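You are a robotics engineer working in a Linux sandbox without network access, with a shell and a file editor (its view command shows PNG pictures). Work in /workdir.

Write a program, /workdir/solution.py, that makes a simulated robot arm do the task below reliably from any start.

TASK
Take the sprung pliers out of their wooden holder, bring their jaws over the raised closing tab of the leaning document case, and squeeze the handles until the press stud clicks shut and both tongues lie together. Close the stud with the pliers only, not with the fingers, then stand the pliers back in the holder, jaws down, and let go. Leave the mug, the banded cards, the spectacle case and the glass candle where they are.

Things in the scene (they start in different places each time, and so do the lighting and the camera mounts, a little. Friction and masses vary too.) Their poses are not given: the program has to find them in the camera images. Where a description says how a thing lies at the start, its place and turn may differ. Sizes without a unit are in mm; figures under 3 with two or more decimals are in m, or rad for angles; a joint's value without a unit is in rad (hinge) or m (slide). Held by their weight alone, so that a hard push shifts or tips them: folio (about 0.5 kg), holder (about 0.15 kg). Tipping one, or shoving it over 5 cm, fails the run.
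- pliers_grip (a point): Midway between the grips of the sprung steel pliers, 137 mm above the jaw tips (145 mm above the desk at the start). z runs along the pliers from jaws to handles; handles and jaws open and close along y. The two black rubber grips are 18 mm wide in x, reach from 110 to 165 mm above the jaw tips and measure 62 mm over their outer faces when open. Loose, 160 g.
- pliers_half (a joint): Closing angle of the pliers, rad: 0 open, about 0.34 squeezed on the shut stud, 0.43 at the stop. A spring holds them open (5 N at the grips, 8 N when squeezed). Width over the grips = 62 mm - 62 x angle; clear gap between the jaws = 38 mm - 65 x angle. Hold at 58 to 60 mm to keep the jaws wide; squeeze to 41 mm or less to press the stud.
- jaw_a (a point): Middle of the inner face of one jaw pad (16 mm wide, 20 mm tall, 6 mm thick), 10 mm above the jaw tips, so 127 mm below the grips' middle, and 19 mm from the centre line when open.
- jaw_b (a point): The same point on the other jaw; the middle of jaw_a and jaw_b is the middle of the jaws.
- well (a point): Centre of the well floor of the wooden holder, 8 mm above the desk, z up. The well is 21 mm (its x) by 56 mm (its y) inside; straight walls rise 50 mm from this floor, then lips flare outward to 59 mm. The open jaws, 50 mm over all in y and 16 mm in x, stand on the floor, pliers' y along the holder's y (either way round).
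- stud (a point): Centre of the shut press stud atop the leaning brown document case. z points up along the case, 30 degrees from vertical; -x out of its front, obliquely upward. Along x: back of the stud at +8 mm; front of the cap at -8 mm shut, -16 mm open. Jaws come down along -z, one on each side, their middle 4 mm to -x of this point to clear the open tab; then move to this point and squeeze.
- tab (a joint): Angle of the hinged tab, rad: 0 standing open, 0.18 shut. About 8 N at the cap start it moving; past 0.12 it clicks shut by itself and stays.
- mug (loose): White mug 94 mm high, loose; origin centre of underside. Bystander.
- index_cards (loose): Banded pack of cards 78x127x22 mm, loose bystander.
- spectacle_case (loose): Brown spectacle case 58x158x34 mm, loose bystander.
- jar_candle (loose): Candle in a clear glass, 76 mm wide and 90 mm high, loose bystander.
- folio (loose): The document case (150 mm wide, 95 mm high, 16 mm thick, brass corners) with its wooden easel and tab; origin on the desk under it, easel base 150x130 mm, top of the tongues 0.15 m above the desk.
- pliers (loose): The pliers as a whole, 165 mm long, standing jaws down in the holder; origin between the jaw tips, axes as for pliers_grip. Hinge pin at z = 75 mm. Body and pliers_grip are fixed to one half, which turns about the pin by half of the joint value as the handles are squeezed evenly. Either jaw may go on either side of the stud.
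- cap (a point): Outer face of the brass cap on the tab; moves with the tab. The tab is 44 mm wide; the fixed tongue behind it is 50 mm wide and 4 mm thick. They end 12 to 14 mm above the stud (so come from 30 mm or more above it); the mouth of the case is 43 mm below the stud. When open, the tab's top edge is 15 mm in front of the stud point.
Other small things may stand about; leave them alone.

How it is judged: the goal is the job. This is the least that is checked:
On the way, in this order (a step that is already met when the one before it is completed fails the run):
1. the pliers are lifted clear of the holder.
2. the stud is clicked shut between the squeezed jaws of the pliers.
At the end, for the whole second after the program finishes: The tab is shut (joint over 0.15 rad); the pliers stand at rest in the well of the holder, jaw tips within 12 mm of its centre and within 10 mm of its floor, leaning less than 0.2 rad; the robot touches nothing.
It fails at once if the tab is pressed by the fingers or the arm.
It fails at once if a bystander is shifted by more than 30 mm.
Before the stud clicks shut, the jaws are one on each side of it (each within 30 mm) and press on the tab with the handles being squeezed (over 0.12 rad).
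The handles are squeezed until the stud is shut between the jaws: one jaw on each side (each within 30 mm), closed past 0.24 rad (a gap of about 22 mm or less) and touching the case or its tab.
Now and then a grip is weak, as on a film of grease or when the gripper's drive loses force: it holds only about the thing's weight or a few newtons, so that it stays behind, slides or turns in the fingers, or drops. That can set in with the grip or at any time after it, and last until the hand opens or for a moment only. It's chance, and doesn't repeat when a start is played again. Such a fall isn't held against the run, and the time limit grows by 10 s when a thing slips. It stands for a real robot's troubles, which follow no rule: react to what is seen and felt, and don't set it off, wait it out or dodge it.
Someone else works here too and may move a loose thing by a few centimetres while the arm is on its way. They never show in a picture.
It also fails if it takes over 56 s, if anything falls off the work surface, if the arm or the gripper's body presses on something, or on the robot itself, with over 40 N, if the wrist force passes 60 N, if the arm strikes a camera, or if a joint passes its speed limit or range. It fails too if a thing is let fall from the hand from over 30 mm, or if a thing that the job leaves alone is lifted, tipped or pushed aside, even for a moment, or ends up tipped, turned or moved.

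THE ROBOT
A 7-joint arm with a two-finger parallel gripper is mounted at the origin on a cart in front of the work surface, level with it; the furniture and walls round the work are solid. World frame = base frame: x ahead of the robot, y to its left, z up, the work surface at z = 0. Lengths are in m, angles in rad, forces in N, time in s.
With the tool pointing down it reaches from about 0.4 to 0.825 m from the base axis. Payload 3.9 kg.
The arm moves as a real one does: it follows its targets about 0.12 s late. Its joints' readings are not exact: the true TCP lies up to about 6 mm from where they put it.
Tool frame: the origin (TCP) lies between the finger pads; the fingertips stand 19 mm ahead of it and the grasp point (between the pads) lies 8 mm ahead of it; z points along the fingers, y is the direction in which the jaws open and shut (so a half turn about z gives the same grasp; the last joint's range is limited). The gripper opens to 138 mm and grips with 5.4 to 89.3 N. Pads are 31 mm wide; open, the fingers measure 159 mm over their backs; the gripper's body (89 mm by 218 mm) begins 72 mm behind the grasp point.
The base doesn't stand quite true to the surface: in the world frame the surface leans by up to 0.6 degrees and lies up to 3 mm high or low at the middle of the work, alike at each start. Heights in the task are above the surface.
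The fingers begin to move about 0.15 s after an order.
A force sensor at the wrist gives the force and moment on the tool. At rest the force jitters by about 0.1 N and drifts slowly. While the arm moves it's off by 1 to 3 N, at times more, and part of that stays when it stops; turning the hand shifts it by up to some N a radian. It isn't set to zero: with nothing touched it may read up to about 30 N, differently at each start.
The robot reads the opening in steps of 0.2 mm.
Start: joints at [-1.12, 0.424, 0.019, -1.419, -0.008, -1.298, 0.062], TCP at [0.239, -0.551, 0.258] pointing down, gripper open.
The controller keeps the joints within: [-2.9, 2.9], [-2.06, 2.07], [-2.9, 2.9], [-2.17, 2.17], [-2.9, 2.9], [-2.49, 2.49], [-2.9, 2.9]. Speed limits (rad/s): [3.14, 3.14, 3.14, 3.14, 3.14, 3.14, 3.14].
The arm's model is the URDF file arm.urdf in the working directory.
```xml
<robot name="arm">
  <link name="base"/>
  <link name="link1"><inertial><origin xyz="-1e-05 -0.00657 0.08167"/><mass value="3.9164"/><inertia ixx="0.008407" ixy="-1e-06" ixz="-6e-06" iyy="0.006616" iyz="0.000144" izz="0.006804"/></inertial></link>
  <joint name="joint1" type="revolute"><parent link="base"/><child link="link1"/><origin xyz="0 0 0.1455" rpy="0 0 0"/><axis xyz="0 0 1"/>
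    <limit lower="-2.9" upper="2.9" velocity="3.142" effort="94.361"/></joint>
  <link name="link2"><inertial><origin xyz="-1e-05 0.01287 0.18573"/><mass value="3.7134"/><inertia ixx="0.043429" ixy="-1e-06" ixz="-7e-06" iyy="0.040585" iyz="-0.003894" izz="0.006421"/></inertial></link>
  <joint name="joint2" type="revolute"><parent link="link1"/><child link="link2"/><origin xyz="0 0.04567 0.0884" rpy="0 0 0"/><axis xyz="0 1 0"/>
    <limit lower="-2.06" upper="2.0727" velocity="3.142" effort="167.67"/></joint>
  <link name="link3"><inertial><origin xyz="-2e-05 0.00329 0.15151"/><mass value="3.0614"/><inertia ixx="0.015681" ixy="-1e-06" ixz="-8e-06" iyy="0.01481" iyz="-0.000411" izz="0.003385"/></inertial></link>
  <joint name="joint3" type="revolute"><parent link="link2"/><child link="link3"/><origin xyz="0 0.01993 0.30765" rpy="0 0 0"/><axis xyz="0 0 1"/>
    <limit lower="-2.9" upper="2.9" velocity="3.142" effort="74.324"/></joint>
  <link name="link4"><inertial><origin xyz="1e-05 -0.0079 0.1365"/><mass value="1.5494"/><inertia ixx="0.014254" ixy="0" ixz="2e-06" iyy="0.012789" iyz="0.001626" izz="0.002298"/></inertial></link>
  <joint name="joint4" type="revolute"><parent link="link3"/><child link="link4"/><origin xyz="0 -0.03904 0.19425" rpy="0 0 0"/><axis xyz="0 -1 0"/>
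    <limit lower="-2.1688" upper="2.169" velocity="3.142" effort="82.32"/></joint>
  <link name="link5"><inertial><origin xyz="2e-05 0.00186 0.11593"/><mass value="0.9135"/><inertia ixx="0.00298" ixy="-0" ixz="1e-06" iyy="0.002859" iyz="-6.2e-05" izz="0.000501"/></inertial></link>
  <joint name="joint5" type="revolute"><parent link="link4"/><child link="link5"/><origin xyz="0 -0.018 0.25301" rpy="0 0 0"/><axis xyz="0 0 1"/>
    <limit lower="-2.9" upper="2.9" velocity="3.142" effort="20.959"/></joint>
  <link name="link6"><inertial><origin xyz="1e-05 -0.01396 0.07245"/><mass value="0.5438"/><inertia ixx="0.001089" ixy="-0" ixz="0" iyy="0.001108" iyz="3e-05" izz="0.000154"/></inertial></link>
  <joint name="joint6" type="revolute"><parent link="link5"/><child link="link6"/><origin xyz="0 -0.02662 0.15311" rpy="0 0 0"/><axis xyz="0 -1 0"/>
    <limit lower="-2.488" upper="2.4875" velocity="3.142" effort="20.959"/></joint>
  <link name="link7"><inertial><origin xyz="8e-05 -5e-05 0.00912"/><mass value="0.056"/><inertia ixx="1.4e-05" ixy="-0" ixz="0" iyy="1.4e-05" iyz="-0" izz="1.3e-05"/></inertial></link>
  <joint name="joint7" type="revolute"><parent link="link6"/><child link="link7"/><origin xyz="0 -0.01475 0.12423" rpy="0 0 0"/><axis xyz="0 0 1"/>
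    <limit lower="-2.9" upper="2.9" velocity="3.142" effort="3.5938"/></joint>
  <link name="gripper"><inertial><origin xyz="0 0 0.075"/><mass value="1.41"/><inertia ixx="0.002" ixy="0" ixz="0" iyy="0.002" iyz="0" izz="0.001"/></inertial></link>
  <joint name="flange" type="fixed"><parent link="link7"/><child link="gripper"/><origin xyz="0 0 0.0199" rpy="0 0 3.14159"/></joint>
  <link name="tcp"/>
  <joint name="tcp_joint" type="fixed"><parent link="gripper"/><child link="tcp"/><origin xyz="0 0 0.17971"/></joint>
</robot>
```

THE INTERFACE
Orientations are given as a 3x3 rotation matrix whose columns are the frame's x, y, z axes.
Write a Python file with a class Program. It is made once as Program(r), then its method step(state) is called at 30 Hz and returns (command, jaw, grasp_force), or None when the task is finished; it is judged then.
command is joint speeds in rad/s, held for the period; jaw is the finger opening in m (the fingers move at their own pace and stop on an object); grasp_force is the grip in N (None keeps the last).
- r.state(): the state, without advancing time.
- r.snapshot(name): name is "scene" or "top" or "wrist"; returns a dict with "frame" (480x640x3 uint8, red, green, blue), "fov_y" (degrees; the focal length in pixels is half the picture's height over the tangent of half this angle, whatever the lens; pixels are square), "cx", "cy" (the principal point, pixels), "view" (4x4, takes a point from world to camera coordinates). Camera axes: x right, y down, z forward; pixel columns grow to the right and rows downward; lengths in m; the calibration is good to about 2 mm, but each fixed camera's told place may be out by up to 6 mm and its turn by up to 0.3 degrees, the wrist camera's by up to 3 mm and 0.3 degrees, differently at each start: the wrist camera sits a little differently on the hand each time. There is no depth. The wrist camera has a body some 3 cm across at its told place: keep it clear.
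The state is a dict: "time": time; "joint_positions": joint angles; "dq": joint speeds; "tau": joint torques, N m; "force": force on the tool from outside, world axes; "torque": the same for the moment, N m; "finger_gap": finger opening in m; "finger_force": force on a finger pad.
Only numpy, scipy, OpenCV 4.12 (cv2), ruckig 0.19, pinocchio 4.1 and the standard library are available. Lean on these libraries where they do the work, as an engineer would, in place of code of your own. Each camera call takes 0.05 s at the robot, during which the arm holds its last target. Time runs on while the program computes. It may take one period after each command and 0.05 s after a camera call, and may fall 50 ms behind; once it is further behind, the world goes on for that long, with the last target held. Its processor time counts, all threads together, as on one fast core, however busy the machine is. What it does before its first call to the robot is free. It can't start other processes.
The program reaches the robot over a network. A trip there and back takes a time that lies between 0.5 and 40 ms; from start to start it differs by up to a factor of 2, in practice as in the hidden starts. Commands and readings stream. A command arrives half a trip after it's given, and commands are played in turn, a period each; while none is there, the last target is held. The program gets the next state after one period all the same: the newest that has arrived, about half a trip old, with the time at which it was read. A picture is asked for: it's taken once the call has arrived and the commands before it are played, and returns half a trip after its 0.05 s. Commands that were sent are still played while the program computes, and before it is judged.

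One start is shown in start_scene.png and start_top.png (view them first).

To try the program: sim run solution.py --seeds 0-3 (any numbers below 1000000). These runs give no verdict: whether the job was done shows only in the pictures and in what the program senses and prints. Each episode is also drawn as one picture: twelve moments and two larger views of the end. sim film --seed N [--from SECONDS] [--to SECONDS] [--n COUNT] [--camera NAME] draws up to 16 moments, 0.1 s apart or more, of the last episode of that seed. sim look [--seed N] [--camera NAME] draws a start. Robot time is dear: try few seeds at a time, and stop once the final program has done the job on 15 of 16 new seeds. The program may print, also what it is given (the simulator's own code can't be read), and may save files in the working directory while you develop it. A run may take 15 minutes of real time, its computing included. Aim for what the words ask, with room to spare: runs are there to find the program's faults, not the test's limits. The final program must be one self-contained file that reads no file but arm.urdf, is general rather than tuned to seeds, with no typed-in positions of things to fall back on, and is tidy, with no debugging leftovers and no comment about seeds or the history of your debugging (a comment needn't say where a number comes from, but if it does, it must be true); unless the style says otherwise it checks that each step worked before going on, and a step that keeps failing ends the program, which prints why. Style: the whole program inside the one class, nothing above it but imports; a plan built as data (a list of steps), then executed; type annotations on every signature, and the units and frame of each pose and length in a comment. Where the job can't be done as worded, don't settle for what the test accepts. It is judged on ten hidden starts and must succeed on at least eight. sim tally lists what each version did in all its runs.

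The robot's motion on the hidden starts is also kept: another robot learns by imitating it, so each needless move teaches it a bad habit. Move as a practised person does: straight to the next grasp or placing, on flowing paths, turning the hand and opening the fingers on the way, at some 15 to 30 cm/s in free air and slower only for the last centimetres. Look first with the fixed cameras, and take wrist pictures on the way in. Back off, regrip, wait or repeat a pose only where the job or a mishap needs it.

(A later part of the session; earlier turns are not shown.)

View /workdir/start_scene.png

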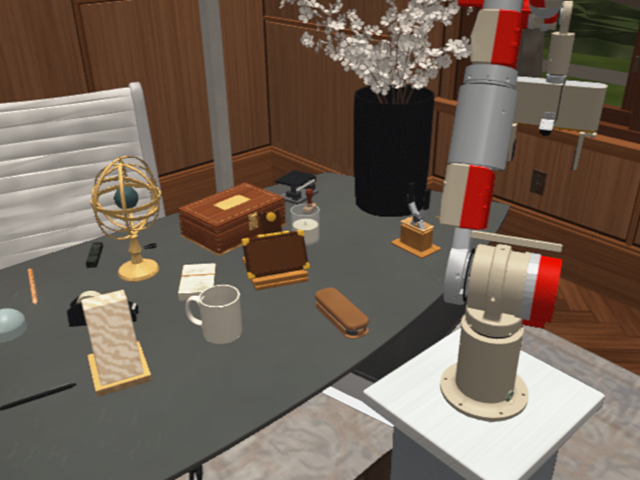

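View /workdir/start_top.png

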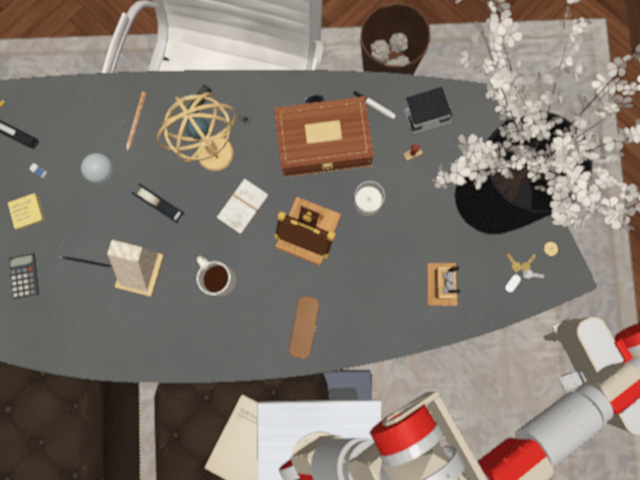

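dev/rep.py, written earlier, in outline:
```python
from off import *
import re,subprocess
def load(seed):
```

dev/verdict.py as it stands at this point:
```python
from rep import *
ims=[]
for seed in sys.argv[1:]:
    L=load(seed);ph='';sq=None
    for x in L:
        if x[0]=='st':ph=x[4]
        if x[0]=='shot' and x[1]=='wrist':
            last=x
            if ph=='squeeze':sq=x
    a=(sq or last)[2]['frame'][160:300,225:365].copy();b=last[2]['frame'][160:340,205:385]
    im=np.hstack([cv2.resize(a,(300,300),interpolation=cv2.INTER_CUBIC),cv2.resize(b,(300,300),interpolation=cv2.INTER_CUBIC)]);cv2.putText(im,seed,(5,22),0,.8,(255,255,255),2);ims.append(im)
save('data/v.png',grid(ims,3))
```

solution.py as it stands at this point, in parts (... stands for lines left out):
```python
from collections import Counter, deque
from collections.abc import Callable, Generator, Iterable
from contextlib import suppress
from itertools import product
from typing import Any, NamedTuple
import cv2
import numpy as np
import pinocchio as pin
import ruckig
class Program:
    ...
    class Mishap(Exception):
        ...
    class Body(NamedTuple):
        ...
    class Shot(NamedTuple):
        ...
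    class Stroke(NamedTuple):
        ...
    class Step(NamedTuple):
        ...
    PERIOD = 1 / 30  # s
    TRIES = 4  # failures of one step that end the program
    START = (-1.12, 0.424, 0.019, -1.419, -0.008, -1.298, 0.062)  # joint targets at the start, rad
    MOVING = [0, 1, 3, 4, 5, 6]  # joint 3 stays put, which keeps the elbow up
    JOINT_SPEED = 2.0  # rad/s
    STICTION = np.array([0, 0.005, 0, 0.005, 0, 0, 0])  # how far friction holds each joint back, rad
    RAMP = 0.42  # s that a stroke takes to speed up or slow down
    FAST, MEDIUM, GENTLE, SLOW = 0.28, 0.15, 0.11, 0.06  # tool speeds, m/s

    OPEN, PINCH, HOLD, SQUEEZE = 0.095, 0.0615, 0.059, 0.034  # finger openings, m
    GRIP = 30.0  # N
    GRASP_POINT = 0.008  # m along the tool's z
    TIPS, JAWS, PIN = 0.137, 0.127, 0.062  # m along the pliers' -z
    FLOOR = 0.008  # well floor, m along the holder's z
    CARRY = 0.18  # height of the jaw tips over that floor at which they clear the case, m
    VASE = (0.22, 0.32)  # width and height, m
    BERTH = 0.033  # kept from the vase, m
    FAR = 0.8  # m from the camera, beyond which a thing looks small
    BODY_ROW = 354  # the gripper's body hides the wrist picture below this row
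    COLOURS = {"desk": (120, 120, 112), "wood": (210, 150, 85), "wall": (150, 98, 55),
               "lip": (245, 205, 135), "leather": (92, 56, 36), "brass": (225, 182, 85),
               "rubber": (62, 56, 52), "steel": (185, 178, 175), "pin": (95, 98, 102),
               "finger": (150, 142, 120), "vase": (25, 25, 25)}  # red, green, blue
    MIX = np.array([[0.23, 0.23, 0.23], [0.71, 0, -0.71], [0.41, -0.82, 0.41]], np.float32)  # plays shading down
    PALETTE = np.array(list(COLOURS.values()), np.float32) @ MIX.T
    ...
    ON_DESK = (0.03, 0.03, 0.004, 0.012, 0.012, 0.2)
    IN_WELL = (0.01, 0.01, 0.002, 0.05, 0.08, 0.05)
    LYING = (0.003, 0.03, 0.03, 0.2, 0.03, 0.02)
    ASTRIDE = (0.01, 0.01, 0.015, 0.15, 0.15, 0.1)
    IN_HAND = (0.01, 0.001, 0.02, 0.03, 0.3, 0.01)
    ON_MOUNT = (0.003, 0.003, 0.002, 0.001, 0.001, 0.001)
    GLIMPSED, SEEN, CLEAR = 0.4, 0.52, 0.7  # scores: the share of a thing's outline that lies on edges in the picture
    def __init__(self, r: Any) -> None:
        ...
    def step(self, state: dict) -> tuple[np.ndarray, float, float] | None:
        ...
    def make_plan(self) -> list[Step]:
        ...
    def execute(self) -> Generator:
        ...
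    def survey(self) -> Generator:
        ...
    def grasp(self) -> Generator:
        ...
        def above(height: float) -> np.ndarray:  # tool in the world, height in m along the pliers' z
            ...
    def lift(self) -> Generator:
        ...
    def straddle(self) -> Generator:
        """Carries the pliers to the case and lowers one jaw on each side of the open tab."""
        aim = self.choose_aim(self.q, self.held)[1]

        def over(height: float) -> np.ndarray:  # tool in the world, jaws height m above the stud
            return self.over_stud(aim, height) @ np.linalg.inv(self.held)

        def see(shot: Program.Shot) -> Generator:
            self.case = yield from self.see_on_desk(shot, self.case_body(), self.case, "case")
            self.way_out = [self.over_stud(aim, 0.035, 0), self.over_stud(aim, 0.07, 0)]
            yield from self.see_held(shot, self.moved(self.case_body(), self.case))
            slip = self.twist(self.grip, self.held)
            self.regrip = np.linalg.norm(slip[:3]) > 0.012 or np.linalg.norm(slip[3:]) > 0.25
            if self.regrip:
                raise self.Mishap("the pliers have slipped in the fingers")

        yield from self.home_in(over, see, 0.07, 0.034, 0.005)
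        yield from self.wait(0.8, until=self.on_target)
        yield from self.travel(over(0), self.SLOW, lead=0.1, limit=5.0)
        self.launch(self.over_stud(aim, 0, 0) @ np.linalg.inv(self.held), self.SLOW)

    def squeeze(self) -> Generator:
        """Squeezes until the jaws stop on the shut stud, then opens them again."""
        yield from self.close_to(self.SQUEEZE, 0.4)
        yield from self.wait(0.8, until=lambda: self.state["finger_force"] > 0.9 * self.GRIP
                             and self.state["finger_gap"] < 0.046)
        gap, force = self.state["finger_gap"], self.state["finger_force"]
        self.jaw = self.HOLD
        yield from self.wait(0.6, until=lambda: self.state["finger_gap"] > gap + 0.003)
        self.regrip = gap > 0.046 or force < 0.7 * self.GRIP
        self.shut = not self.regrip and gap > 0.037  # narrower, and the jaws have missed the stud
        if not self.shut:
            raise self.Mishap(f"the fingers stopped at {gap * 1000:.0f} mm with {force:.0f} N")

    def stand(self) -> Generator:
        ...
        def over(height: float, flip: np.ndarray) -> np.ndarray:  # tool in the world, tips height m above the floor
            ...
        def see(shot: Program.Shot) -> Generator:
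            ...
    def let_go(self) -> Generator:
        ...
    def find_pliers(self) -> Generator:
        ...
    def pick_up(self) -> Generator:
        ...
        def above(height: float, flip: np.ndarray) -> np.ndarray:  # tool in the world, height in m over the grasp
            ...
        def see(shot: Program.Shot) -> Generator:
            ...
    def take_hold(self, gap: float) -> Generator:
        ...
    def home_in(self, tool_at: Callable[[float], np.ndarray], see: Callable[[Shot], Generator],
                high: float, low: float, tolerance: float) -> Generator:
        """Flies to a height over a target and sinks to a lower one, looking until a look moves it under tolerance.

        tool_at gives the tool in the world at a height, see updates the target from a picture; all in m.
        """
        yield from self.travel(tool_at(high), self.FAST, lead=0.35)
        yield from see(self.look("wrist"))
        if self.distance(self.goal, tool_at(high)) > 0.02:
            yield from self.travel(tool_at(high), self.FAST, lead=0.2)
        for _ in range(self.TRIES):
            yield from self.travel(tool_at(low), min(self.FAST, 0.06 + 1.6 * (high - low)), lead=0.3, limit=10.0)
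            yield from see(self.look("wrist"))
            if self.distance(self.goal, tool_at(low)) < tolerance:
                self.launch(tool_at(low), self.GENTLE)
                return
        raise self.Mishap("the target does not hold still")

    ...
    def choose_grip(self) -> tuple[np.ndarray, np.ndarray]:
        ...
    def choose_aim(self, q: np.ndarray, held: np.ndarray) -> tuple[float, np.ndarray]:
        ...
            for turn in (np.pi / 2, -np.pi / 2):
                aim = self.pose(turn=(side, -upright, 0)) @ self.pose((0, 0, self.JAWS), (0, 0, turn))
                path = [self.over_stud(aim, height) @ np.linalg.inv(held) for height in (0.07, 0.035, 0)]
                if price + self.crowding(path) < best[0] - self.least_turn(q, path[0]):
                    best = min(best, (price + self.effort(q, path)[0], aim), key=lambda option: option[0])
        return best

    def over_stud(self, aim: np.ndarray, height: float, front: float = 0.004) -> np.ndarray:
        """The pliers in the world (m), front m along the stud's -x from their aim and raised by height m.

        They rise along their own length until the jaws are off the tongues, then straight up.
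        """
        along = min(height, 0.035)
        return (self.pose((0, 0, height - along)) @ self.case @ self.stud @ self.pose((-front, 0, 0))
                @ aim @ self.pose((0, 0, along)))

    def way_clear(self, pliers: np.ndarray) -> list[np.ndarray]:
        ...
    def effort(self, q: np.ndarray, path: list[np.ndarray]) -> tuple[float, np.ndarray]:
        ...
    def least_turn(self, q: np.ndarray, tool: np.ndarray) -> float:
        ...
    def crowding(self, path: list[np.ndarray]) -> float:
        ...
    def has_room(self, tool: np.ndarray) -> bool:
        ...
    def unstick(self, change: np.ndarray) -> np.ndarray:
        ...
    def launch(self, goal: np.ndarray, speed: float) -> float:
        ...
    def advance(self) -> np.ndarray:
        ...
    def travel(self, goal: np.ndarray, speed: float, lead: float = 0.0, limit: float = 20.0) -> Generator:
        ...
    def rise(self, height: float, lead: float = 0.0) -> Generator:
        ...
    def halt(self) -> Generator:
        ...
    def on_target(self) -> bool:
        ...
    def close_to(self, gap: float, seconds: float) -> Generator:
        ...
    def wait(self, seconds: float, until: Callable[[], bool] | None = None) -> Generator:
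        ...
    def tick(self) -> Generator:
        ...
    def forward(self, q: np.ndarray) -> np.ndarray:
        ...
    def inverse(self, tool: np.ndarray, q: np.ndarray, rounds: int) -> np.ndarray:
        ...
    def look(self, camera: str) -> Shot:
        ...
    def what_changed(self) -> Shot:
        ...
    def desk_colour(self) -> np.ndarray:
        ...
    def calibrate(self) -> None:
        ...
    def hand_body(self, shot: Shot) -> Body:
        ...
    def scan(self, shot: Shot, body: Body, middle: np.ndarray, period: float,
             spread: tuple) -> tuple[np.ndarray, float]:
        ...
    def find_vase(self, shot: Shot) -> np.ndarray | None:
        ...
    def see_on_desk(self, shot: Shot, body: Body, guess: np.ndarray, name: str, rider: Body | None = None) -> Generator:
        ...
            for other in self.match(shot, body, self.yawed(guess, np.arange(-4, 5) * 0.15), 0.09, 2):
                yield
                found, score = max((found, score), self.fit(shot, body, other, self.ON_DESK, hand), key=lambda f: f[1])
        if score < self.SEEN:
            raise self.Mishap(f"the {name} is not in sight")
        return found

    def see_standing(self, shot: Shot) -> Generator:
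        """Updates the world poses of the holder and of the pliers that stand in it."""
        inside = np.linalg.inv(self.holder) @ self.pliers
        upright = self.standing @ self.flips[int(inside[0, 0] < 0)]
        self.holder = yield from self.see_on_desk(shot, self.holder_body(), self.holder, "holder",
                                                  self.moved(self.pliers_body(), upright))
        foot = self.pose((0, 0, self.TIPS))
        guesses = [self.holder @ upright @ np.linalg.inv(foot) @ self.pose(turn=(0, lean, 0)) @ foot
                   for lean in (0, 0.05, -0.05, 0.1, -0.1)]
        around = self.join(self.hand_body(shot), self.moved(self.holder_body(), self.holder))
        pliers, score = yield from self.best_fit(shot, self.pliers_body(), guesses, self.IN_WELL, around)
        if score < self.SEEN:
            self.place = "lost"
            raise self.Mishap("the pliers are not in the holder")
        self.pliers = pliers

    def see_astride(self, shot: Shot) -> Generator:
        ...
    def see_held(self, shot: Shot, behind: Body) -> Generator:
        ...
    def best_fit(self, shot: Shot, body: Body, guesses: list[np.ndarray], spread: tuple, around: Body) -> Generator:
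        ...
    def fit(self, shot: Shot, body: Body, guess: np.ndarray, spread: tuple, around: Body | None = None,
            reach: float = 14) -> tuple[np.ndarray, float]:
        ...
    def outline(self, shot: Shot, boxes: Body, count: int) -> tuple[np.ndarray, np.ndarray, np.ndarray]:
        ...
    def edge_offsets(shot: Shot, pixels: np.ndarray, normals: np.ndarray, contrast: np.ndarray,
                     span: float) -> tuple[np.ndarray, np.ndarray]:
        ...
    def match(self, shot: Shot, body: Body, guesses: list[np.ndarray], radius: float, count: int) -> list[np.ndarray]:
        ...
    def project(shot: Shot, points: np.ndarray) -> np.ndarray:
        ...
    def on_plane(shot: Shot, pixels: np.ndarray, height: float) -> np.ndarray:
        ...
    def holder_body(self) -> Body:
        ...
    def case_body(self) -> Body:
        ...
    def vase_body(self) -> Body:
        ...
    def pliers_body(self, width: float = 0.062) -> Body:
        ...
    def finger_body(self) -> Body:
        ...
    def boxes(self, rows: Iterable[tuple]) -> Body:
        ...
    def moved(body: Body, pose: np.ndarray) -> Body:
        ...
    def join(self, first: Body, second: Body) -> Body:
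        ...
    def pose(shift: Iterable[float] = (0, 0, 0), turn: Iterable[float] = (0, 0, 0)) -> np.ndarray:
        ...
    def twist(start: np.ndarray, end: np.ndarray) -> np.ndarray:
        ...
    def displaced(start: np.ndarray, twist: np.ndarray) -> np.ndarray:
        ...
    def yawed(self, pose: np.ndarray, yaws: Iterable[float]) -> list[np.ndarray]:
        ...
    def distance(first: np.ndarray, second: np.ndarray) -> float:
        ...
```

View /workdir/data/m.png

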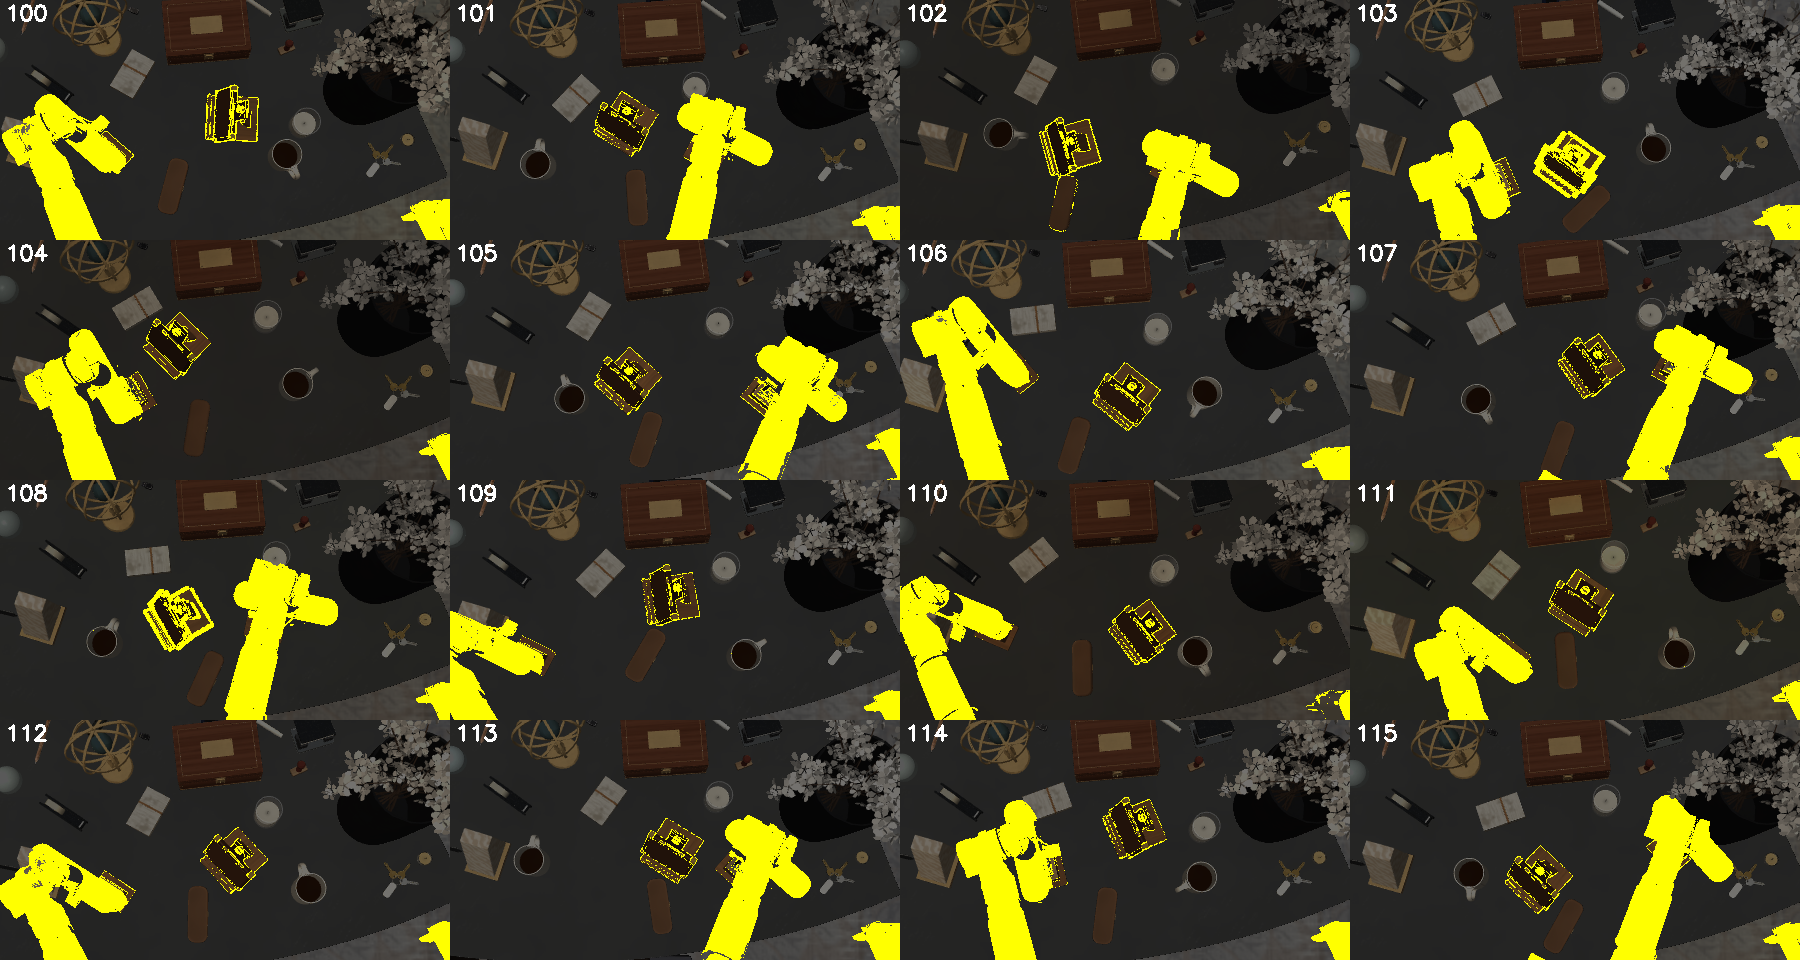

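```bash
cd /workdir && cat > dev/shift.py <<'E'
from rep import *
raw=[x for x in load(18) if x[0]=='shot' and x[1]=='top'][0][2];r=R();p=Program(r)
def shots(s,a=None,b=None,n=2):
    f=subprocess.run(f'sim film --seed {s} --camera top --n {n}'.split(),capture_output=True,text=True).stdout.split()[-1];im=cv2.imread(f)[...,::-1];o=[]
    for x in (im[:,:600],im[:,600:]):
        r.raw={'top':dict(raw,frame=cv2.resize(x,(640,480),interpolation=cv2.INTER_CUBIC))};o.append(p.look('top'))
    return o
for s in sys.argv[1:]:
    a,b=shots(s);A,q=p.scan(a,p.case_body(),p.pose((.6,0,0)),2*np.pi,p.ON_DESK);sp=(.03,.03,1e-4,1e-4,1e-4,.2);A=p.fit(a,p.case_body(),A,sp,reach=3)[0];B,q2=p.fit(b,p.case_body(),A,sp,reach=8);D=np.linalg.inv(A)@B
    print(s,round(q,2),round(q2,2),'case moved x,y mm',(D[:2,3]*1e3).round(1),'deg',np.degrees(np.arctan2(D[1,0],D[0,0])).round(1),'yaw',np.degrees(np.arctan2(A[1,0],A[0,0])).round(),A[:2,3].round(2))
E
python3 dev/shift.py $(seq 100 115)
```

```text
100 0.91 0.88 case moved x,y mm [ 2.2 -2.2] deg 0.5 yaw -94.0 [ 0.6  -0.07]
101 0.88 0.91 case moved x,y mm [-0.2 -1.4] deg 0.8 yaw -33.0 [0.58 0.09]
102 0.86 0.84 case moved x,y mm [ 1.9 -1.4] deg 0.5 yaw -75.0 [0.51 0.11]
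103 0.92 0.92 case moved x,y mm [ 10.8 -15.5] deg 0.4 yaw -37.0 [ 0.46 -0.02]
104 0.95 0.94 case moved x,y mm [-0.9 -1.7] deg 0.4 yaw -45.0 [0.63 0.09]
105 0.94 0.96 case moved x,y mm [-0.3 -1.3] deg 0.4 yaw -43.0 [0.53 0.09]
106 0.98 0.98 case moved x,y mm [ 1.2 -1.6] deg 0.4 yaw -40.0 [ 0.49 -0.05]
107 0.96 0.94 case moved x,y mm [-0.6 -1.9] deg 0.5 yaw -56.0 [ 0.57 -0.09]
108 0.96 0.98 case moved x,y mm [-8.2 10.1] deg 1.1 yaw -61.0 [0.54 0.08]
109 0.98 0.98 case moved x,y mm [ 0.4 -1.4] deg 0.5 yaw -82.0 [ 0.6  -0.03]
110 0.93 0.92 case moved x,y mm [ 1.  -1.8] deg 0.4 yaw -54.0 [ 0.5  -0.09]
111 0.99 0.98 case moved x,y mm [-0.3 -2. ] deg 0.2 yaw -34.0 [ 0.58 -0.06]
112 0.98 0.98 case moved x,y mm [ 0.3 -1.5] deg 0.2 yaw -49.0 [ 0.53 -0.07]
113 0.78 0.79 case moved x,y mm [ 0.5 -1. ] deg 0.0 yaw -33.0 [ 0.56 -0.04]
114 0.97 0.98 case moved x,y mm [-0.5 -1.6] deg 0.4 yaw -69.0 [ 0.62 -0.07]
115 0.98 0.98 case moved x,y mm [-0.5 -1.4] deg 0.4 yaw -44.0 [0.48 0.06]
```

```bash
cd /workdir && python3 - <<'E'
import sys; sys.path.insert(0,'dev'); sys.argv=sys.argv[:1]
from shift import *
for s in (102,110):
  for t0,t1 in ((0,.5),(0,2),(0,4),(0,5.2),(11,12.9) if s==102 else (14,17)):
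    f=subprocess.run(f'sim film --seed {s} --camera top --n 2 --from {t0} --to {t1}'.split(),capture_output=True,text=True).stdout.split()[-1];im=cv2.imread(f)[...,::-1];o=[]
    for x in (im[:,:600],im[:,600:]):
        r.raw={'top':dict(raw,frame=cv2.resize(x,(640,480),interpolation=cv2.INTER_CUBIC))};o.append(p.look('top'))
    a,b=o;A,q=p.scan(a,p.case_body(),p.pose((.6,0,0)),2*np.pi,p.ON_DESK);sp=(.03,.03,1e-4,1e-4,1e-4,.2);A=p.fit(a,p.case_body(),A,sp,reach=3)[0];B,q2=p.fit(b,p.case_body(),A,sp,reach=8);D=np.linalg.inv(A)@B
    print(s,t0,t1,round(q,2),round(q2,2),(D[:2,3]*1e3).round(1),np.degrees(np.arctan2(D[1,0],D[0,0])).round(1))
E
```

```text
102 0 0.5 0.86 0.86 [-0.  0.] -0.0
102 0 2 0.86 0.86 [-0.  0.] -0.0
102 0 4 0.86 0.86 [-0.  0.] -0.0
102 0 5.2 0.86 0.86 [-0.  0.] -0.0
102 11 12.9 0.84 0.83 [-0.  0.] -0.0
110 0 0.5 0.93 0.93 [-0.  0.] 0.0
110 0 2 0.93 0.88 [-0.  -0.3] 0.0
110 0 4 0.93 0.93 [-0.  0.] 0.0
110 0 5.2 0.93 0.93 [-0.  0.] 0.0
110 14 17 0.92 0.92 [-0. -0.] 0.0
```

```bash
cd /workdir && python3 - <<'E'
import sys; sys.path.insert(0,'dev')
from rep import *
p=Program(R())
for sd in (27,18,16):
    L=load(sd);S=[x for x in L if x[0]=='st'];ph=[x[4] for x in S];i=len(ph)-ph[::-1].index('straddle');j=[k for k,x in enumerate(L) if x is S[i]][0]
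    case=[x[5] for x in L[:j] if x[0]=='fit' and len(x[1][0])==12 and x[6]>.6][-1];held=[np.linalg.inv(x[8])@x[5] for x in L[:j] if x[0]=='fit' and x[3]==p.IN_HAND][-1];I=np.linalg.inv(case@p.stud);F0=S[i-10][1]['force']
    print(sd)
    for x in S[i-2:i+34:2]:
        st=x[1];print(f"{st['time']:.2f}",x[4][:4],((I@fk(st['joint_positions'])@held@[0,0,-.127,1])[:3]*1e3).round(1),((I@fk(x[2])@held@[0,0,-.127,1])[:3]*1e3).round(1),round(st['finger_gap']*1e3,1),round(st['finger_force'],1),(I[:3,:3]@(st['force']-F0)).round(1))
E
```

```text
27
7.74 stra [-4.8 -0.1  5.2] [-4.   0.   0.6] 59.0 4.6 [ 0.8 -0.7 -0.8]
7.81 sque [-5.6  0.5  2.6] [-4.   0.   0.1] 59.0 4.5 [ 0.5  0.3 -0.7]
7.88 sque [-5.4  0.5  1.3] [-3.7 -0.  -0. ] 59.0 4.6 [ 1.   0.3 -0.1]
7.94 sque [-5.1  0.3  0.8] [-2.8 -0.  -0. ] 59.0 4.6 [ 0.9  0.1 -0.5]
8.01 sque [-4.8  0.7  1. ] [-1.6 -0.  -0. ] 57.1 6.0 [0.8 0.6 0.3]
8.07 sque [-4.9  0.6  0.7] [-0.5 -0.  -0. ] 53.5 7.3 [-0.7 -0.7  0.5]
8.14 sque [-4.9  0.4 -1.1] [-0.1 -0.  -0. ] 49.6 25.5 [-0.5  1.3  0.4]
8.21 sque [-2.1  1.  -0.6] [-0. -0. -0.] 45.5 13.5 [ 0.8  0.4 -0.1]
8.28 sque [-0.4  1.1 -0.2] [-0. -0.  0.] 41.6 30.0 [ 0.3  0.9 -0.8]
8.34 sque [ 0.   0.8 -0.3] [-0. -0.  0.] 41.3 29.6 [ 0.1 -0.2 -0.4]
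8.41 sque [ 0.2  1.1 -0.2] [-0. -0.  0.] 41.3 29.6 [-0.2 -0.6  0.5]
8.47 sque [ 0.6  1.8 -0.4] [-0. -0.  0.] 47.3 7.9 [ 2.2  0.9 -0.8]
8.54 sque [ 0.8  1.8 -0.1] [-0. -0.  0.] 56.2 6.3 [ 1.6 -0.2 -0.1]
8.66 lift [1.1 1.4 0. ] [-0.  -0.   0.2] 58.9 4.7 [ 0.6 -0.  -0.6]
8.72 lift [1.4 1.4 0.1] [-0.  -0.   1.2] 59.0 4.6 [ 0.9  0.6 -0.6]
8.79 lift [1.5 1.2 0.1] [-0.  -0.   3.8] 59.0 4.6 [ 1.2  0.3 -1.5]
8.86 lift [1.8 1.5 1.2] [-0.  -0.   7.9] 59.0 4.5 [ 1.2  0.7 -1.6]
8.93 lift [1.5 1.2 3.8] [-0.  -0.  13.4] 59.0 4.6 [ 0.7  0.2 -1.4]
18
19.87 stra [-4.2 -1.3  3.5] [-4.   0.   0.6] 59.2 4.7 [-0.9 -0.5  0.9]
19.93 sque [-4.8 -1.1  1.3] [-4.   0.   0.1] 59.2 4.7 [-0.5 -0.3  0.7]
20.00 sque [-5.9 -0.6 -0.3] [-3.7 -0.  -0. ] 59.2 4.7 [-0.4 -0.1  0.3]
20.07 sque [-7.  -0.  -1.4] [-2.8 -0.  -0. ] 59.2 4.7 [-0.5 -0.4  0.7]
20.13 sque [-8.2  0.8 -2. ] [-1.6 -0.  -0. ] 57.1 6.1 [-1.1  0.9  0.3]
20.20 sque [-6.9  0.7 -1.3] [-0.5 -0.  -0. ] 53.5 7.7 [-0.5  0.1  0.9]
20.27 sque [-5.2  0.  -0.3] [-0.1 -0.  -0. ] 49.6 23.7 [-1.9 -0.1  1.3]
20.33 sque [-2.8 -0.1  0.8] [-0. -0. -0.] 45.7 14.9 [-0.5  0.4  2.3]
20.40 sque [-0.6 -0.5  1.2] [-0. -0. -0.] 41.4 29.8 [-2.4  0.7  0.9]
20.47 sque [ 0.5 -0.7  1.7] [-0.  0.  0.] 41.3 29.6 [-3.2 -0.9  2. ]
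20.53 sque [ 0.7 -0.1  1.8] [-0.  0.  0.] 41.3 29.8 [-3.4 -1.   3.3]
20.60 sque [1.2 0.7 1. ] [-0.  0.  0.] 47.4 8.0 [ 1.1 -0.4  0.4]
20.67 sque [ 0.5  0.6 -0.1] [-0.  0.  0.] 56.2 6.4 [ 0.5 -1.4 -0.3]
20.78 lift [-0.9  1.1 -1.1] [-0.  -0.   0.2] 58.9 4.8 [-1.2 -0.   0.6]
20.85 lift [-1.4  1.4 -1.4] [-0.  -0.   1.2] 59.0 4.7 [-1.8  0.4 -0.5]
20.92 lift [-0.4  2.  -0.5] [-0.  -0.   3.8] 59.0 4.7 [-0.3 -0.1  0.5]
20.98 lift [0.2 2.8 0.8] [-0.  -0.   7.9] 59.2 4.7 [ 0.2 -1.1 -0.6]
21.05 lift [-0.2  2.6  3.1] [-0.  -0.  13.4] 59.2 4.7 [-0.9 -0.2 -1.5]
16
8.13 stra [-6.5  0.2  4.2] [-4.   0.   0.6] 59.0 4.7 [-1.2  0.8 -2. ]
8.20 sque [-8.7  1.   0.6] [-4.   0.   0.1] 59.0 4.7 [-1.   1.  -1.3]
8.27 sque [-8.7  1.3 -0.6] [-3.7 -0.  -0. ] 59.0 4.7 [-2.1  1.5 -2.1]
8.33 sque [-7.2  0.6 -0.5] [-2.8 -0.  -0. ] 59.0 4.7 [-2.9  0.2 -1.4]
8.40 sque [-6.   0.6  0.2] [-1.6 -0.  -0. ] 57.1 6.2 [-2.1  0.8 -1.4]
8.47 sque [-5.1  0.3  0.6] [-0.5 -0.  -0. ] 53.5 7.3 [-2.   0.3 -1.3]
8.53 sque [-4.5  0.   0.4] [-0.1 -0.  -0. ] 49.6 24.9 [-2.8  0.8  2.4]
8.60 sque [-2.4  0.7  0. ] [-0. -0. -0.] 45.5 13.9 [-1.6  1.   0.2]
8.67 sque [-0.7  0.6 -0.4] [ 0. -0. -0.] 41.4 25.1 [-0.1  1.3 -1.2]
8.73 sque [-0.2  0.3 -0.3] [-0. -0.  0.] 41.0 29.6 [-2.7  0.4 -0.9]
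8.80 sque [-0.   0.8 -0.2] [0. 0. 0.] 41.0 29.7 [-2.9  0.1  0.3]
8.87 sque [-0.   1.2 -0.4] [ 0. -0. -0.] 42.1 9.2 [-2.2  0.6 -0.5]
8.93 sque [ 0.1  1.5 -1.3] [-0. -0.  0.] 52.9 6.9 [-1.   1.7 -1.4]
9.00 lift [-0.3  1.7 -1.6] [-0. -0.  0.] 57.6 5.7 [-1.4  1.6 -1.4]
9.12 lift [ 0.3  1.4 -1.4] [-0.  -0.   0.5] 59.0 4.7 [-1.   1.4 -1.6]
9.18 lift [ 0.7  1.2 -1. ] [-0.  -0.   2.3] 59.0 4.7 [-1.3  0.4 -1.3]
9.25 lift [ 1.2  1.6 -0.4] [-0.  -0.   5.7] 59.0 4.7 [-0.8  0.4 -2.2]
9.32 lift [1.3 1.9 1.7] [-0.  -0.  10.5] 59.0 4.7 [-1.2  0.9 -1.7]
```

```bash
cd /workdir && cp solution.py dev/v2.py && python3 - <<'E'
s=open('solution.py').read()
def rep(a,b):
    global s
    assert s.count(a)==1,a
    s=s.replace(a,b)
rep("""        yield from self.travel(over(0), self.SLOW, lead=0.1, limit=5.0)
""","""        yield from self.travel(over(0), self.SLOW, limit=5.0)
        yield from self.check_stud(self.look("wrist"))
""")
rep("""        gap, force = self.state["finger_gap"], self.state["finger_force"]
""","""        gap, force, shot = self.state["finger_gap"], self.state["finger_force"], self.look("wrist")
""")
rep("""        self.shut = not self.regrip and gap > 0.037  # narrower, and the jaws have missed the stud
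        if not self.shut:
            raise self.Mishap(f"the fingers stopped at {gap * 1000:.0f} mm with {force:.0f} N")
""","""        if self.regrip or gap < 0.037:  # that narrow, the jaws have missed the stud
            raise self.Mishap(f"the fingers stopped at {gap * 1000:.0f} mm with {force:.0f} N")
        yield from self.check_stud(shot)
        self.shut = True
""")
rep("""    def see_standing(""",'''    def check_stud(self, shot: Shot) -> Generator:
        """Fails if the stud is no longer where the jaws were sent."""
        aimed_at = self.case @ self.stud  # in the world, m
        self.case = yield from self.see_on_desk(shot, self.case_body(), self.case, "case")
        shift = self.distance(aimed_at, self.case @ self.stud)
        if shift > 0.008:
            raise self.Mishap(f"the case has moved by {shift * 1000:.0f} mm")

    def see_standing(''')
rep("""            if self.distance(self.goal, tool_at(low)) < tolerance:
                self.launch(tool_at(low), self.GENTLE)
                return
""","""            miss = self.distance(self.goal, tool_at(low))
            if miss < tolerance:
                self.launch(tool_at(low), self.GENTLE)
                return
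            if miss > 0.012:  # the target was moved, and the way across to it leads over its top
                yield from self.rise(0.025, lead=0.25)
                yield from self.travel(self.pose((0, 0, 0.025)) @ tool_at(low), self.MEDIUM, lead=0.25)
""")
open('solution.py','w').write(s)
E
python3 dev/rep.py run 108,102 dev/logged.py; python3 dev/verdict.py 108 102; sim tally | tail -2
```

View /workdir/data/v.png

```text

seed 108: ran (17.78 s, 0.26 s of it while the program computed)
  peaks (forces smoothed over 0.04 s; joint_speed as a share of its limit): {'wrist_N': 7.17, 'joint_speed': 0.32}; upsets: ['folio was moved 27 mm at 7.4 s']
  printed:
    ID 4715_24080369
    7.8 s: could not bring the jaws over the tab: the case has moved by 26 mm
    16.5 s: the stud is shut and the pliers stand in the holder.
 0.0 t | desk17x3 0.87 [ 3. -1.4 1.2] [0.1 0. 3.7] | desk12x3 0.95 [-2.7 0.2 0.5] [-0.1 -0.1 1.1] | desk8x1 0.57 [3.1 0.6 2. ] [-0.4 -1.2 0.7]
 2.1 w | desk17x1 0.94 [-2.7 -3.5 -3. ] [-0.2 0.7 0.4] | well14x1 0.83 [ 0.2 -0.3 -0.6] [-0.2 0.2 -0.1]
 2.7 w | desk17x1 0.91 [-0.1 -0.2 -3.3] [-0.2 0.7 0. ] | well14x1 0.91 [ 0.2 -0. -0.5] [ 0. -0.1 -0.1]
 5.7 w | desk12x1 0.95 [-4.3 5.3 -3.6] [ 0.6 -0.4 0.2] | hand14x1 0.60 [ 0.7 0.1 -1. ] [ 0.3 -0.6 0.3]
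 6.3 w | desk12x1 0.90 [ 0.2 -0. -2.9] [ 0.7 -0.2 0.1] | hand14x1 0.74 [ 0.9 0.3 -3.1] [-0. -0.1 0.3]
 7.7 w | desk12x3 0.95 [-0.9 -0.2 -1.4] [ 0.8 -0.2 -0.1]
 8.6 w | desk12x1 0.95 [-0.1 0.1 -1.5] [ 0.8 -0.2 0. ] | hand14x1 0.78 [ 0.8 0.3 -3.2] [ 0. -0.1 0.4]
 9.2 w | desk12x1 0.88 [-0.9 0.2 -2.8] [ 0.4 -0.1 -0. ] | hand14x1 0.76 [ 0.5 0.2 -2.3] [0. 1.4 0.5]
 10.8 w | desk12x1 0.90 [ 0.6 -0.3 -1.9] [ 0.9 -0.2 0. ]
 11.4 w | desk12x1 0.87 [-0.2 -2.8 -2. ] [ 0.5 -0.3 0.5]
 11.8 w
 13.2 w | desk3x1 0.93 [-0.9 -0.7 -2.8] [-0.1 0.3 -0.2] | hand14x1 0.65 [ 0.5 0.2 -1. ] [0.2 1. 0.6]
 13.9 w | desk3x1 0.92 [ 0.5 0.7 -2.8] [-0. 0.3 0. ] | hand14x1 0.81 [ 0.4 0.1 -2.1] [0.1 1.3 0.7]
 16.4 w | desk17x1 0.94 [ 0.1 0. -3.5] [-0.2 0.2 0.3] | well14x1 0.92 [-0.1 0.1 -0.3] [-0. -0.4 0.3]
   survey@0.0 grasp@0.4 lift@4.0 straddle@5.0 lift@7.8 straddle@8.4 squeeze@10.9 lift@11.8 stand@12.4 let_go@15.3 @16.5 cpu [0.015 0.032 0.286] squeeze gap 0.040977
   jaw x while entering -5.5 -1.3 max pad force 4.7
seed 102: ran (14.79 s, 0.25 s of it while the program computed)
  peaks (forces smoothed over 0.04 s; joint_speed as a share of its limit): {'wrist_N': 9.03, 'joint_speed': 0.3}
  printed:
    ID 4716_24080588
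    13.5 s: the stud is shut and the pliers stand in the holder.
seed 102 drawn, picture: /workdir/pics/film_52_102.png
seed 108 drawn, picture: /workdir/pics/film_52_108.png
2 run
 0.0 t | desk17x3 0.85 [ 1.5 -0.6 1.3] [-0.2 -0.1 -0.9] | desk12x3 0.97 [-3.2 0.9 1. ] [ 0.1 -0.1 -0.9] | desk8x1 0.64 [ 0.9 -1. 1.6] [-0.5 -0.9 -1.5]
 2.0 w | desk17x1 0.97 [-0.1 7.4 -3.7] [-0.2 0.6 0.3] | well14x1 0.92 [ 0.4 -0.3 -0.9] [-0.2 0. -0.2]
 2.6 w | desk17x1 0.95 [-0.3 -0.6 -4.4] [-0.3 0.6 -0.1] | well14x1 0.91 [ 0.2 0. -0.5] [ 0.1 -0.1 -0.3]
 5.8 w | desk12x1 0.99 [ 3.1 -3.5 -2.7] [ 0.8 -0.2 0.4] | hand14x1 0.71 [ 0.3 -0. 0.3] [ 0.6 -1. 0.1]
 6.4 w | desk12x1 0.87 [-0.3 0.5 -2.9] [ 0.8 -0.1 -0.1] | hand14x1 0.74 [ 0.6 0.1 -2.9] [ 0.1 -0.6 0.1]
 7.8 w | desk12x1 0.85 [ 0.5 -0.1 -1.7] [ 0.9 -0.2 0.1]
 8.3 w | desk12x1 0.84 [ 0.4 -1.9 -1.7] [ 0.5 -0.1 0.5]
 8.7 w
 10.2 w | desk3x1 0.94 [-0.8 -0.6 -3.6] [-0.1 0.3 -0.1] | hand14x1 0.77 [ 0.3 0.1 -1.6] [ 0.3 -0.6 0.3]
 10.9 w | desk3x1 0.92 [ 1.2 0.6 -4.4] [-0. 0.2 0.1] | hand14x1 0.86 [ 0.5 0. -2.7] [ 0.1 -0.5 0.2]
 13.4 w | desk17x1 0.90 [ 0.1 0.1 -4.2] [-0.2 0.2 0.2] | well14x1 0.92 [-0.2 0. -0.4] [-0.1 -0.3 0.3]
   survey@0.0 grasp@0.4 lift@3.9 straddle@4.9 squeeze@7.8 lift@8.7 stand@9.3 let_go@12.3 @13.5 cpu [0.007 0.044 0.282] squeeze gap 0.041134
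   jaw x while entering -6.1 -0.7 max pad force 4.7
version 11, dev/logged.py: 2 runs, on seeds 102,108; peak wrist force 9 N, highest fall 0 mm, largest shift of a thing to be left alone 3 mm
The program as it stands hasn't run.
```

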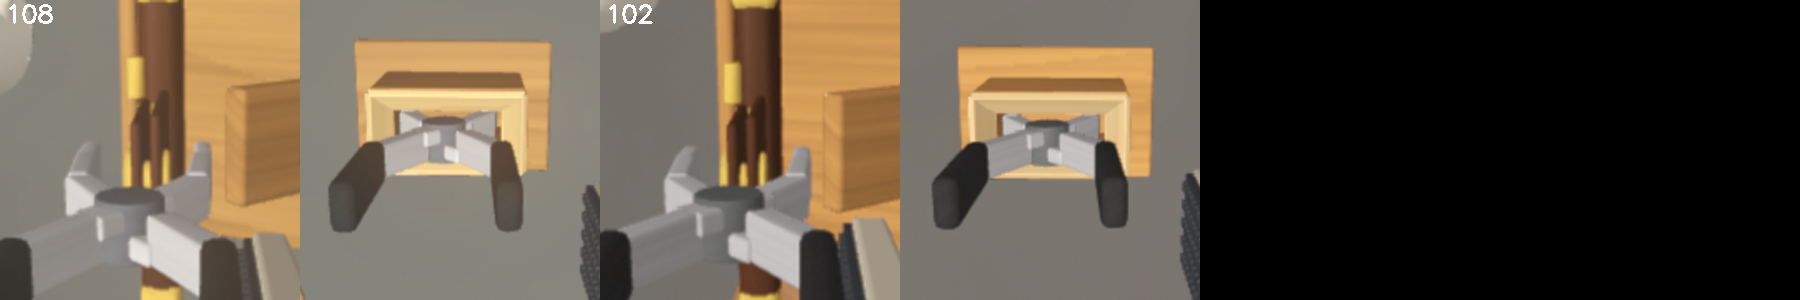

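```bash
cd /workdir && cat > dev/soft.py <<'E'
import sys,importlib; sys.path.insert(0,'/workdir'); sys.path.insert(0,'/workdir/dev')
import numpy as np, logged
importlib.reload(logged)
class Program(logged.Program):
    def close_to(s,gap,sec):
        if gap>.04: yield from super().close_to(gap,sec);return
        ref=None
        def peek():
            nonlocal ref
            sh=s.look('wrist');T,q=s.fit(sh,s.case_body(),s.case,s.ON_DESK,s.hand_body(sh));ref=T if ref is None else ref;D=np.linalg.inv(ref)@T
            J=np.linalg.inv(T@s.stud)@sh.tool@s.held@[0,0,-.127,1]
            print(round(s.state['time'],2),round(s.state['finger_gap']*1e3,1),round(s.state['finger_force'],1),(D[:2,3]*1e3).round(1),np.degrees(np.arctan2(D[1,0],D[0,0])).round(2),'jaws',(J[:3]*1e3).round(1))
        peek()
        for o in list(np.linspace(.059,.039,11))+[.039,.039,.034,.034,.034,.034]:
            s.jaw=o;yield;yield;peek()
E
sim run dev/soft.py --seeds 102; sim tally | tail -2
```

```text
seed 102: ran (16.34 s, 0.26 s of it while the program computed)
  peaks (forces smoothed over 0.04 s; joint_speed as a share of its limit): {'wrist_N': 8.62, 'joint_speed': 0.3}
  printed:
    ID 4776_24116190
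    7.84 59.0 4.7 [0. 0.] 0.0 jaws [-8.   1.5 -3.5]
    7.96 59.0 4.7 [ 0.1 -0. ] 0.02 jaws [-6.7  1.5 -2.9]
    8.08 59.0 4.7 [0.1 0. ] 0.06 jaws [-5.7  1.5 -2.4]
    8.2 58.1 5.2 [0.1 0. ] 0.08 jaws [-4.7  1.3 -1.9]
    8.32 56.2 6.6 [ 0.  -0.1] 0.17 jaws [-3.2  1.2 -1.6]
    8.43 54.3 8.7 [ 0.1 -0. ] 0.09 jaws [-3.1  1.1 -1.6]
    8.55 52.3 9.0 [1. 0.] 0.06 jaws [-3.9  1.4 -2. ]
    8.67 50.4 14.8 [3.3 0.2] 0.08 jaws [-4.4  0.7 -2.7]
    8.78 48.5 17.3 [3.4 0.2] 0.08 jaws [-3.2  0.8 -2.2]
    8.9 46.5 15.3 [3.4 0.3] 0.01 jaws [-2.3  0.5 -2.4]
    9.02 44.3 12.9 [3.4 0.1] 0.14 jaws [-1.3 -0.3 -2.3]
    9.13 42.4 12.9 [ 2.8 -0.8] 0.22 jaws [-0.2  0.6 -1.9]
    9.25 41.0 29.6 [ 2.8 -0.8] 0.24 jaws [-0.1  0.5 -1.6]
    9.37 41.0 29.6 [ 2.8 -0.8] 0.22 jaws [-0.1  0.5 -1.7]
    9.48 41.0 29.6 [ 2.8 -0.8] 0.25 jaws [-0.1  0.5 -1.7]
    9.6 41.0 29.5 [ 2.9 -0.7] 0.21 jaws [-0.2  1.  -1.8]
    9.72 41.0 29.5 [ 2.8 -0.7] 0.22 jaws [-0.3  1.1 -1.7]
    9.83 41.0 29.4 [ 2.8 -0.5] 0.32 jaws [-0.5  1.1 -1.7]
    15.0 s: the stud is shut and the pliers stand in the holder.
seed 102 drawn, picture: /workdir/pics/film_53_102.png
1 run
version 12, dev/soft.py: 1 runs, on seeds 102; peak wrist force 9 N, highest fall 0 mm, largest shift of a thing to be left alone 1 mm
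The program as it stands hasn't run.
```

```bash
cd /workdir && python3 - <<'E'
s=open('solution.py').read()
def rep(a,b):
    global s
    assert s.count(a)==1,a
    s=s.replace(a,b)
rep("""        self.launch(self.over_stud(aim, 0, 0) @ np.linalg.inv(self.held), self.SLOW)
""","")
rep('''        """Squeezes until the jaws stop on the shut stud, then opens them again."""
        yield from self.close_to(self.SQUEEZE, 0.4)
''','''        """Squeezes until the jaws stop on the shut stud, then opens them again.

        The jaws follow the tab as it closes, so that the case is not pushed about.
        """
        yield from self.close_to(self.TOUCH, 0.2)
        self.launch(self.pose((self.case @ self.stud)[:3, 0] * self.FRONT) @ self.goal, self.SLOW)
        yield from self.close_to(self.SQUEEZE, 0.7)
''')
rep("    OPEN, PINCH, HOLD, SQUEEZE = 0.095, 0.0615, 0.059, 0.034  # finger openings, m\n","    OPEN, PINCH, HOLD, TOUCH, SQUEEZE = 0.095, 0.0615, 0.059, 0.05, 0.034  # finger openings, m\n")
rep("    FLOOR =","    FRONT = 0.004  # middle of the jaws round the open tab, m along the stud's -x\n    FLOOR =")
rep("front: float = 0.004)","front: float = FRONT)")
open('solution.py','w').write(s)
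E
python3 dev/rep.py run 102,46 dev/logged.py; python3 dev/shift.py 102 46; sim tally | tail -2
```

```text

seed 102: ran (15.22 s, 0.24 s of it while the program computed)
  peaks (forces smoothed over 0.04 s; joint_speed as a share of its limit): {'wrist_N': 8.64, 'joint_speed': 0.3}
  printed:
    ID 4820_24152877
    13.9 s: the stud is shut and the pliers stand in the holder.
 0.0 t | desk17x3 0.85 [ 1.5 -0.6 1.3] [-0.2 -0.1 -0.9] | desk12x3 0.97 [-3.2 0.9 1. ] [ 0.1 -0.1 -0.9] | desk8x1 0.64 [ 0.9 -1. 1.6] [-0.5 -0.9 -1.5]
 2.0 w | desk17x1 0.97 [-0.2 7.4 -3.6] [-0.2 0.5 0.3] | well14x1 0.92 [ 0.4 -0.3 -0.9] [-0.1 0. -0.1]
 2.6 w | desk17x1 0.95 [-0.3 -0.6 -4.5] [-0.3 0.6 -0.1] | well14x1 0.93 [ 0.2 -0. -0.5] [ 0. -0.1 -0.3]
 5.8 w | desk12x1 0.99 [ 3.1 -3.6 -2.6] [ 0.7 -0.2 0.5] | hand14x1 0.72 [ 0.3 0. -0.8] [ 0.4 -0.8 0.2]
 6.4 w | desk12x1 0.91 [-0.3 0.6 -2.9] [ 0.7 -0.2 -0.1] | hand14x1 0.74 [ 0.6 0.1 -3.2] [ 0. -0.5 0.1]
 7.7 w | desk12x1 0.90 [ 0.3 -0.1 -1.8] [ 0.8 -0.1 -0. ]
 8.7 w | desk12x1 0.86 [-0.1 -0.8 -1.6] [ 0.5 -0.1 0.3]
 9.1 w
 10.6 w | desk3x1 0.94 [-1.1 -0.7 -3.6] [-0.1 0.3 -0.1] | hand14x1 0.77 [ 0.3 0. -1.5] [ 0.3 -0.6 0.3]
 11.3 w | desk3x1 0.92 [ 1.1 0.8 -3.8] [-0.1 0.2 0.1] | hand14x1 0.83 [ 0.5 0. -2.5] [ 0.1 -0.6 0.3]
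 13.8 w | desk17x1 0.89 [ 0.2 -0. -4. ] [-0.4 0.2 0.1] | well14x1 0.92 [-0.3 0.1 -0.6] [-0.2 -0.4 0.2]
   survey@0.0 grasp@0.4 lift@3.8 straddle@4.9 squeeze@7.8 lift@9.1 stand@9.7 let_go@12.7 @13.9 cpu [0.011 0.043 0.279] squeeze gap 0.040977
   jaw x while entering -7.3 -1.0 max pad force 4.7
seed 46: ran (15.49 s, 0.35 s of it while the program computed)
  peaks (forces smoothed over 0.04 s; joint_speed as a share of its limit): {'wrist_N': 6.5, 'joint_speed': 0.52}
  printed:
    ID 4822_24152757
    14.2 s: the stud is shut and the pliers stand in the holder.
seed 46 drawn, picture: /workdir/pics/film_55_46.png
seed 102 drawn, picture: /workdir/pics/film_55_102.png
2 run
 0.0 t | desk17x3 0.83 [-0. -2. 1.] [-0.3 0.2 -1.2] | desk12x3 0.96 [-1.7 -2. -0.9] [ 0.2 -0.5 2.5] | desk8x1 0.64 [ 1.8 -2. -0.6] [-0.7 -1.1 1.6]
 2.0 w | desk17x1 0.93 [-2.9 -1.3 -2.4] [-0.5 0.6 0.6] | well14x1 0.88 [ 0.4 -0.3 -0.9] [-0.2 -0. 0.1]
 2.7 w | desk17x1 0.92 [-0.1 -0.5 -3.3] [-0.6 0.7 -0. ] | well14x1 0.91 [ 0.3 -0. -0.8] [ 0. -0.1 -0.2]
 6.0 w | desk12x1 0.91 [ 1.8 2.1 -1.3] [ 0.4 -0.6 0.8] | hand14x1 0.90 [ 0.2 -0.4 -0.3] [ 0.1 -0.3 -0. ]
 6.5 w | desk12x1 0.94 [-0.1 -0.6 -1.9] [ 0.3 -0.7 -0.1] | hand14x1 0.71 [ 0.4 -0.3 -0.5] [ 0.1 -0.3 -0. ]
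 7.8 w | desk12x1 0.95 [-0.2 0.2 -2.3] [ 0.3 -0.8 -0.1]
 8.8 w | desk12x1 0.94 [ 0.6 -1.4 -2.2] [ 0.3 -0.8 0.3]
 9.2 w
 10.9 w | desk3x1 0.94 [-2.2 -0.4 -3.1] [-0.5 0.3 -0. ] | hand14x1 0.71 [ 0.6 -0.2 -0.9] [-0.1 -0.5 -0.1]
 11.6 w | desk3x1 0.91 [ 0.8 0.2 -2.6] [-0.4 0.3 -0.1] | hand14x1 0.80 [ 0.6 -0.2 -1.3] [-0.1 -0.3 -0. ]
 14.1 w | desk17x1 0.93 [ 0. 0.3 -3. ] [-0.7 0.5 -0. ] | well14x1 0.90 [-0.1 -0.2 -1. ] [-0.2 0.3 -0.9]
   survey@0.0 grasp@0.4 lift@3.9 straddle@4.9 squeeze@7.9 lift@9.2 stand@9.8 let_go@13.0 @14.2 cpu [0.023 0.129 0.282] squeeze gap 0.043175
   jaw x while entering -9.5 -4.6 max pad force 4.7
102 0.86 0.86 case moved x,y mm [-0.2 -0.6] deg 0.0 yaw -75.0 [0.51 0.11]
46 0.98 0.98 case moved x,y mm [ 0.8 -1.2] deg 0.4 yaw -27.0 [ 0.65 -0.02]
version 13, dev/logged.py: 2 runs, on seeds 46,102; peak wrist force 9 N, highest fall 0 mm, largest shift of a thing to be left alone 1 mm
The program as it stands hasn't run.
```

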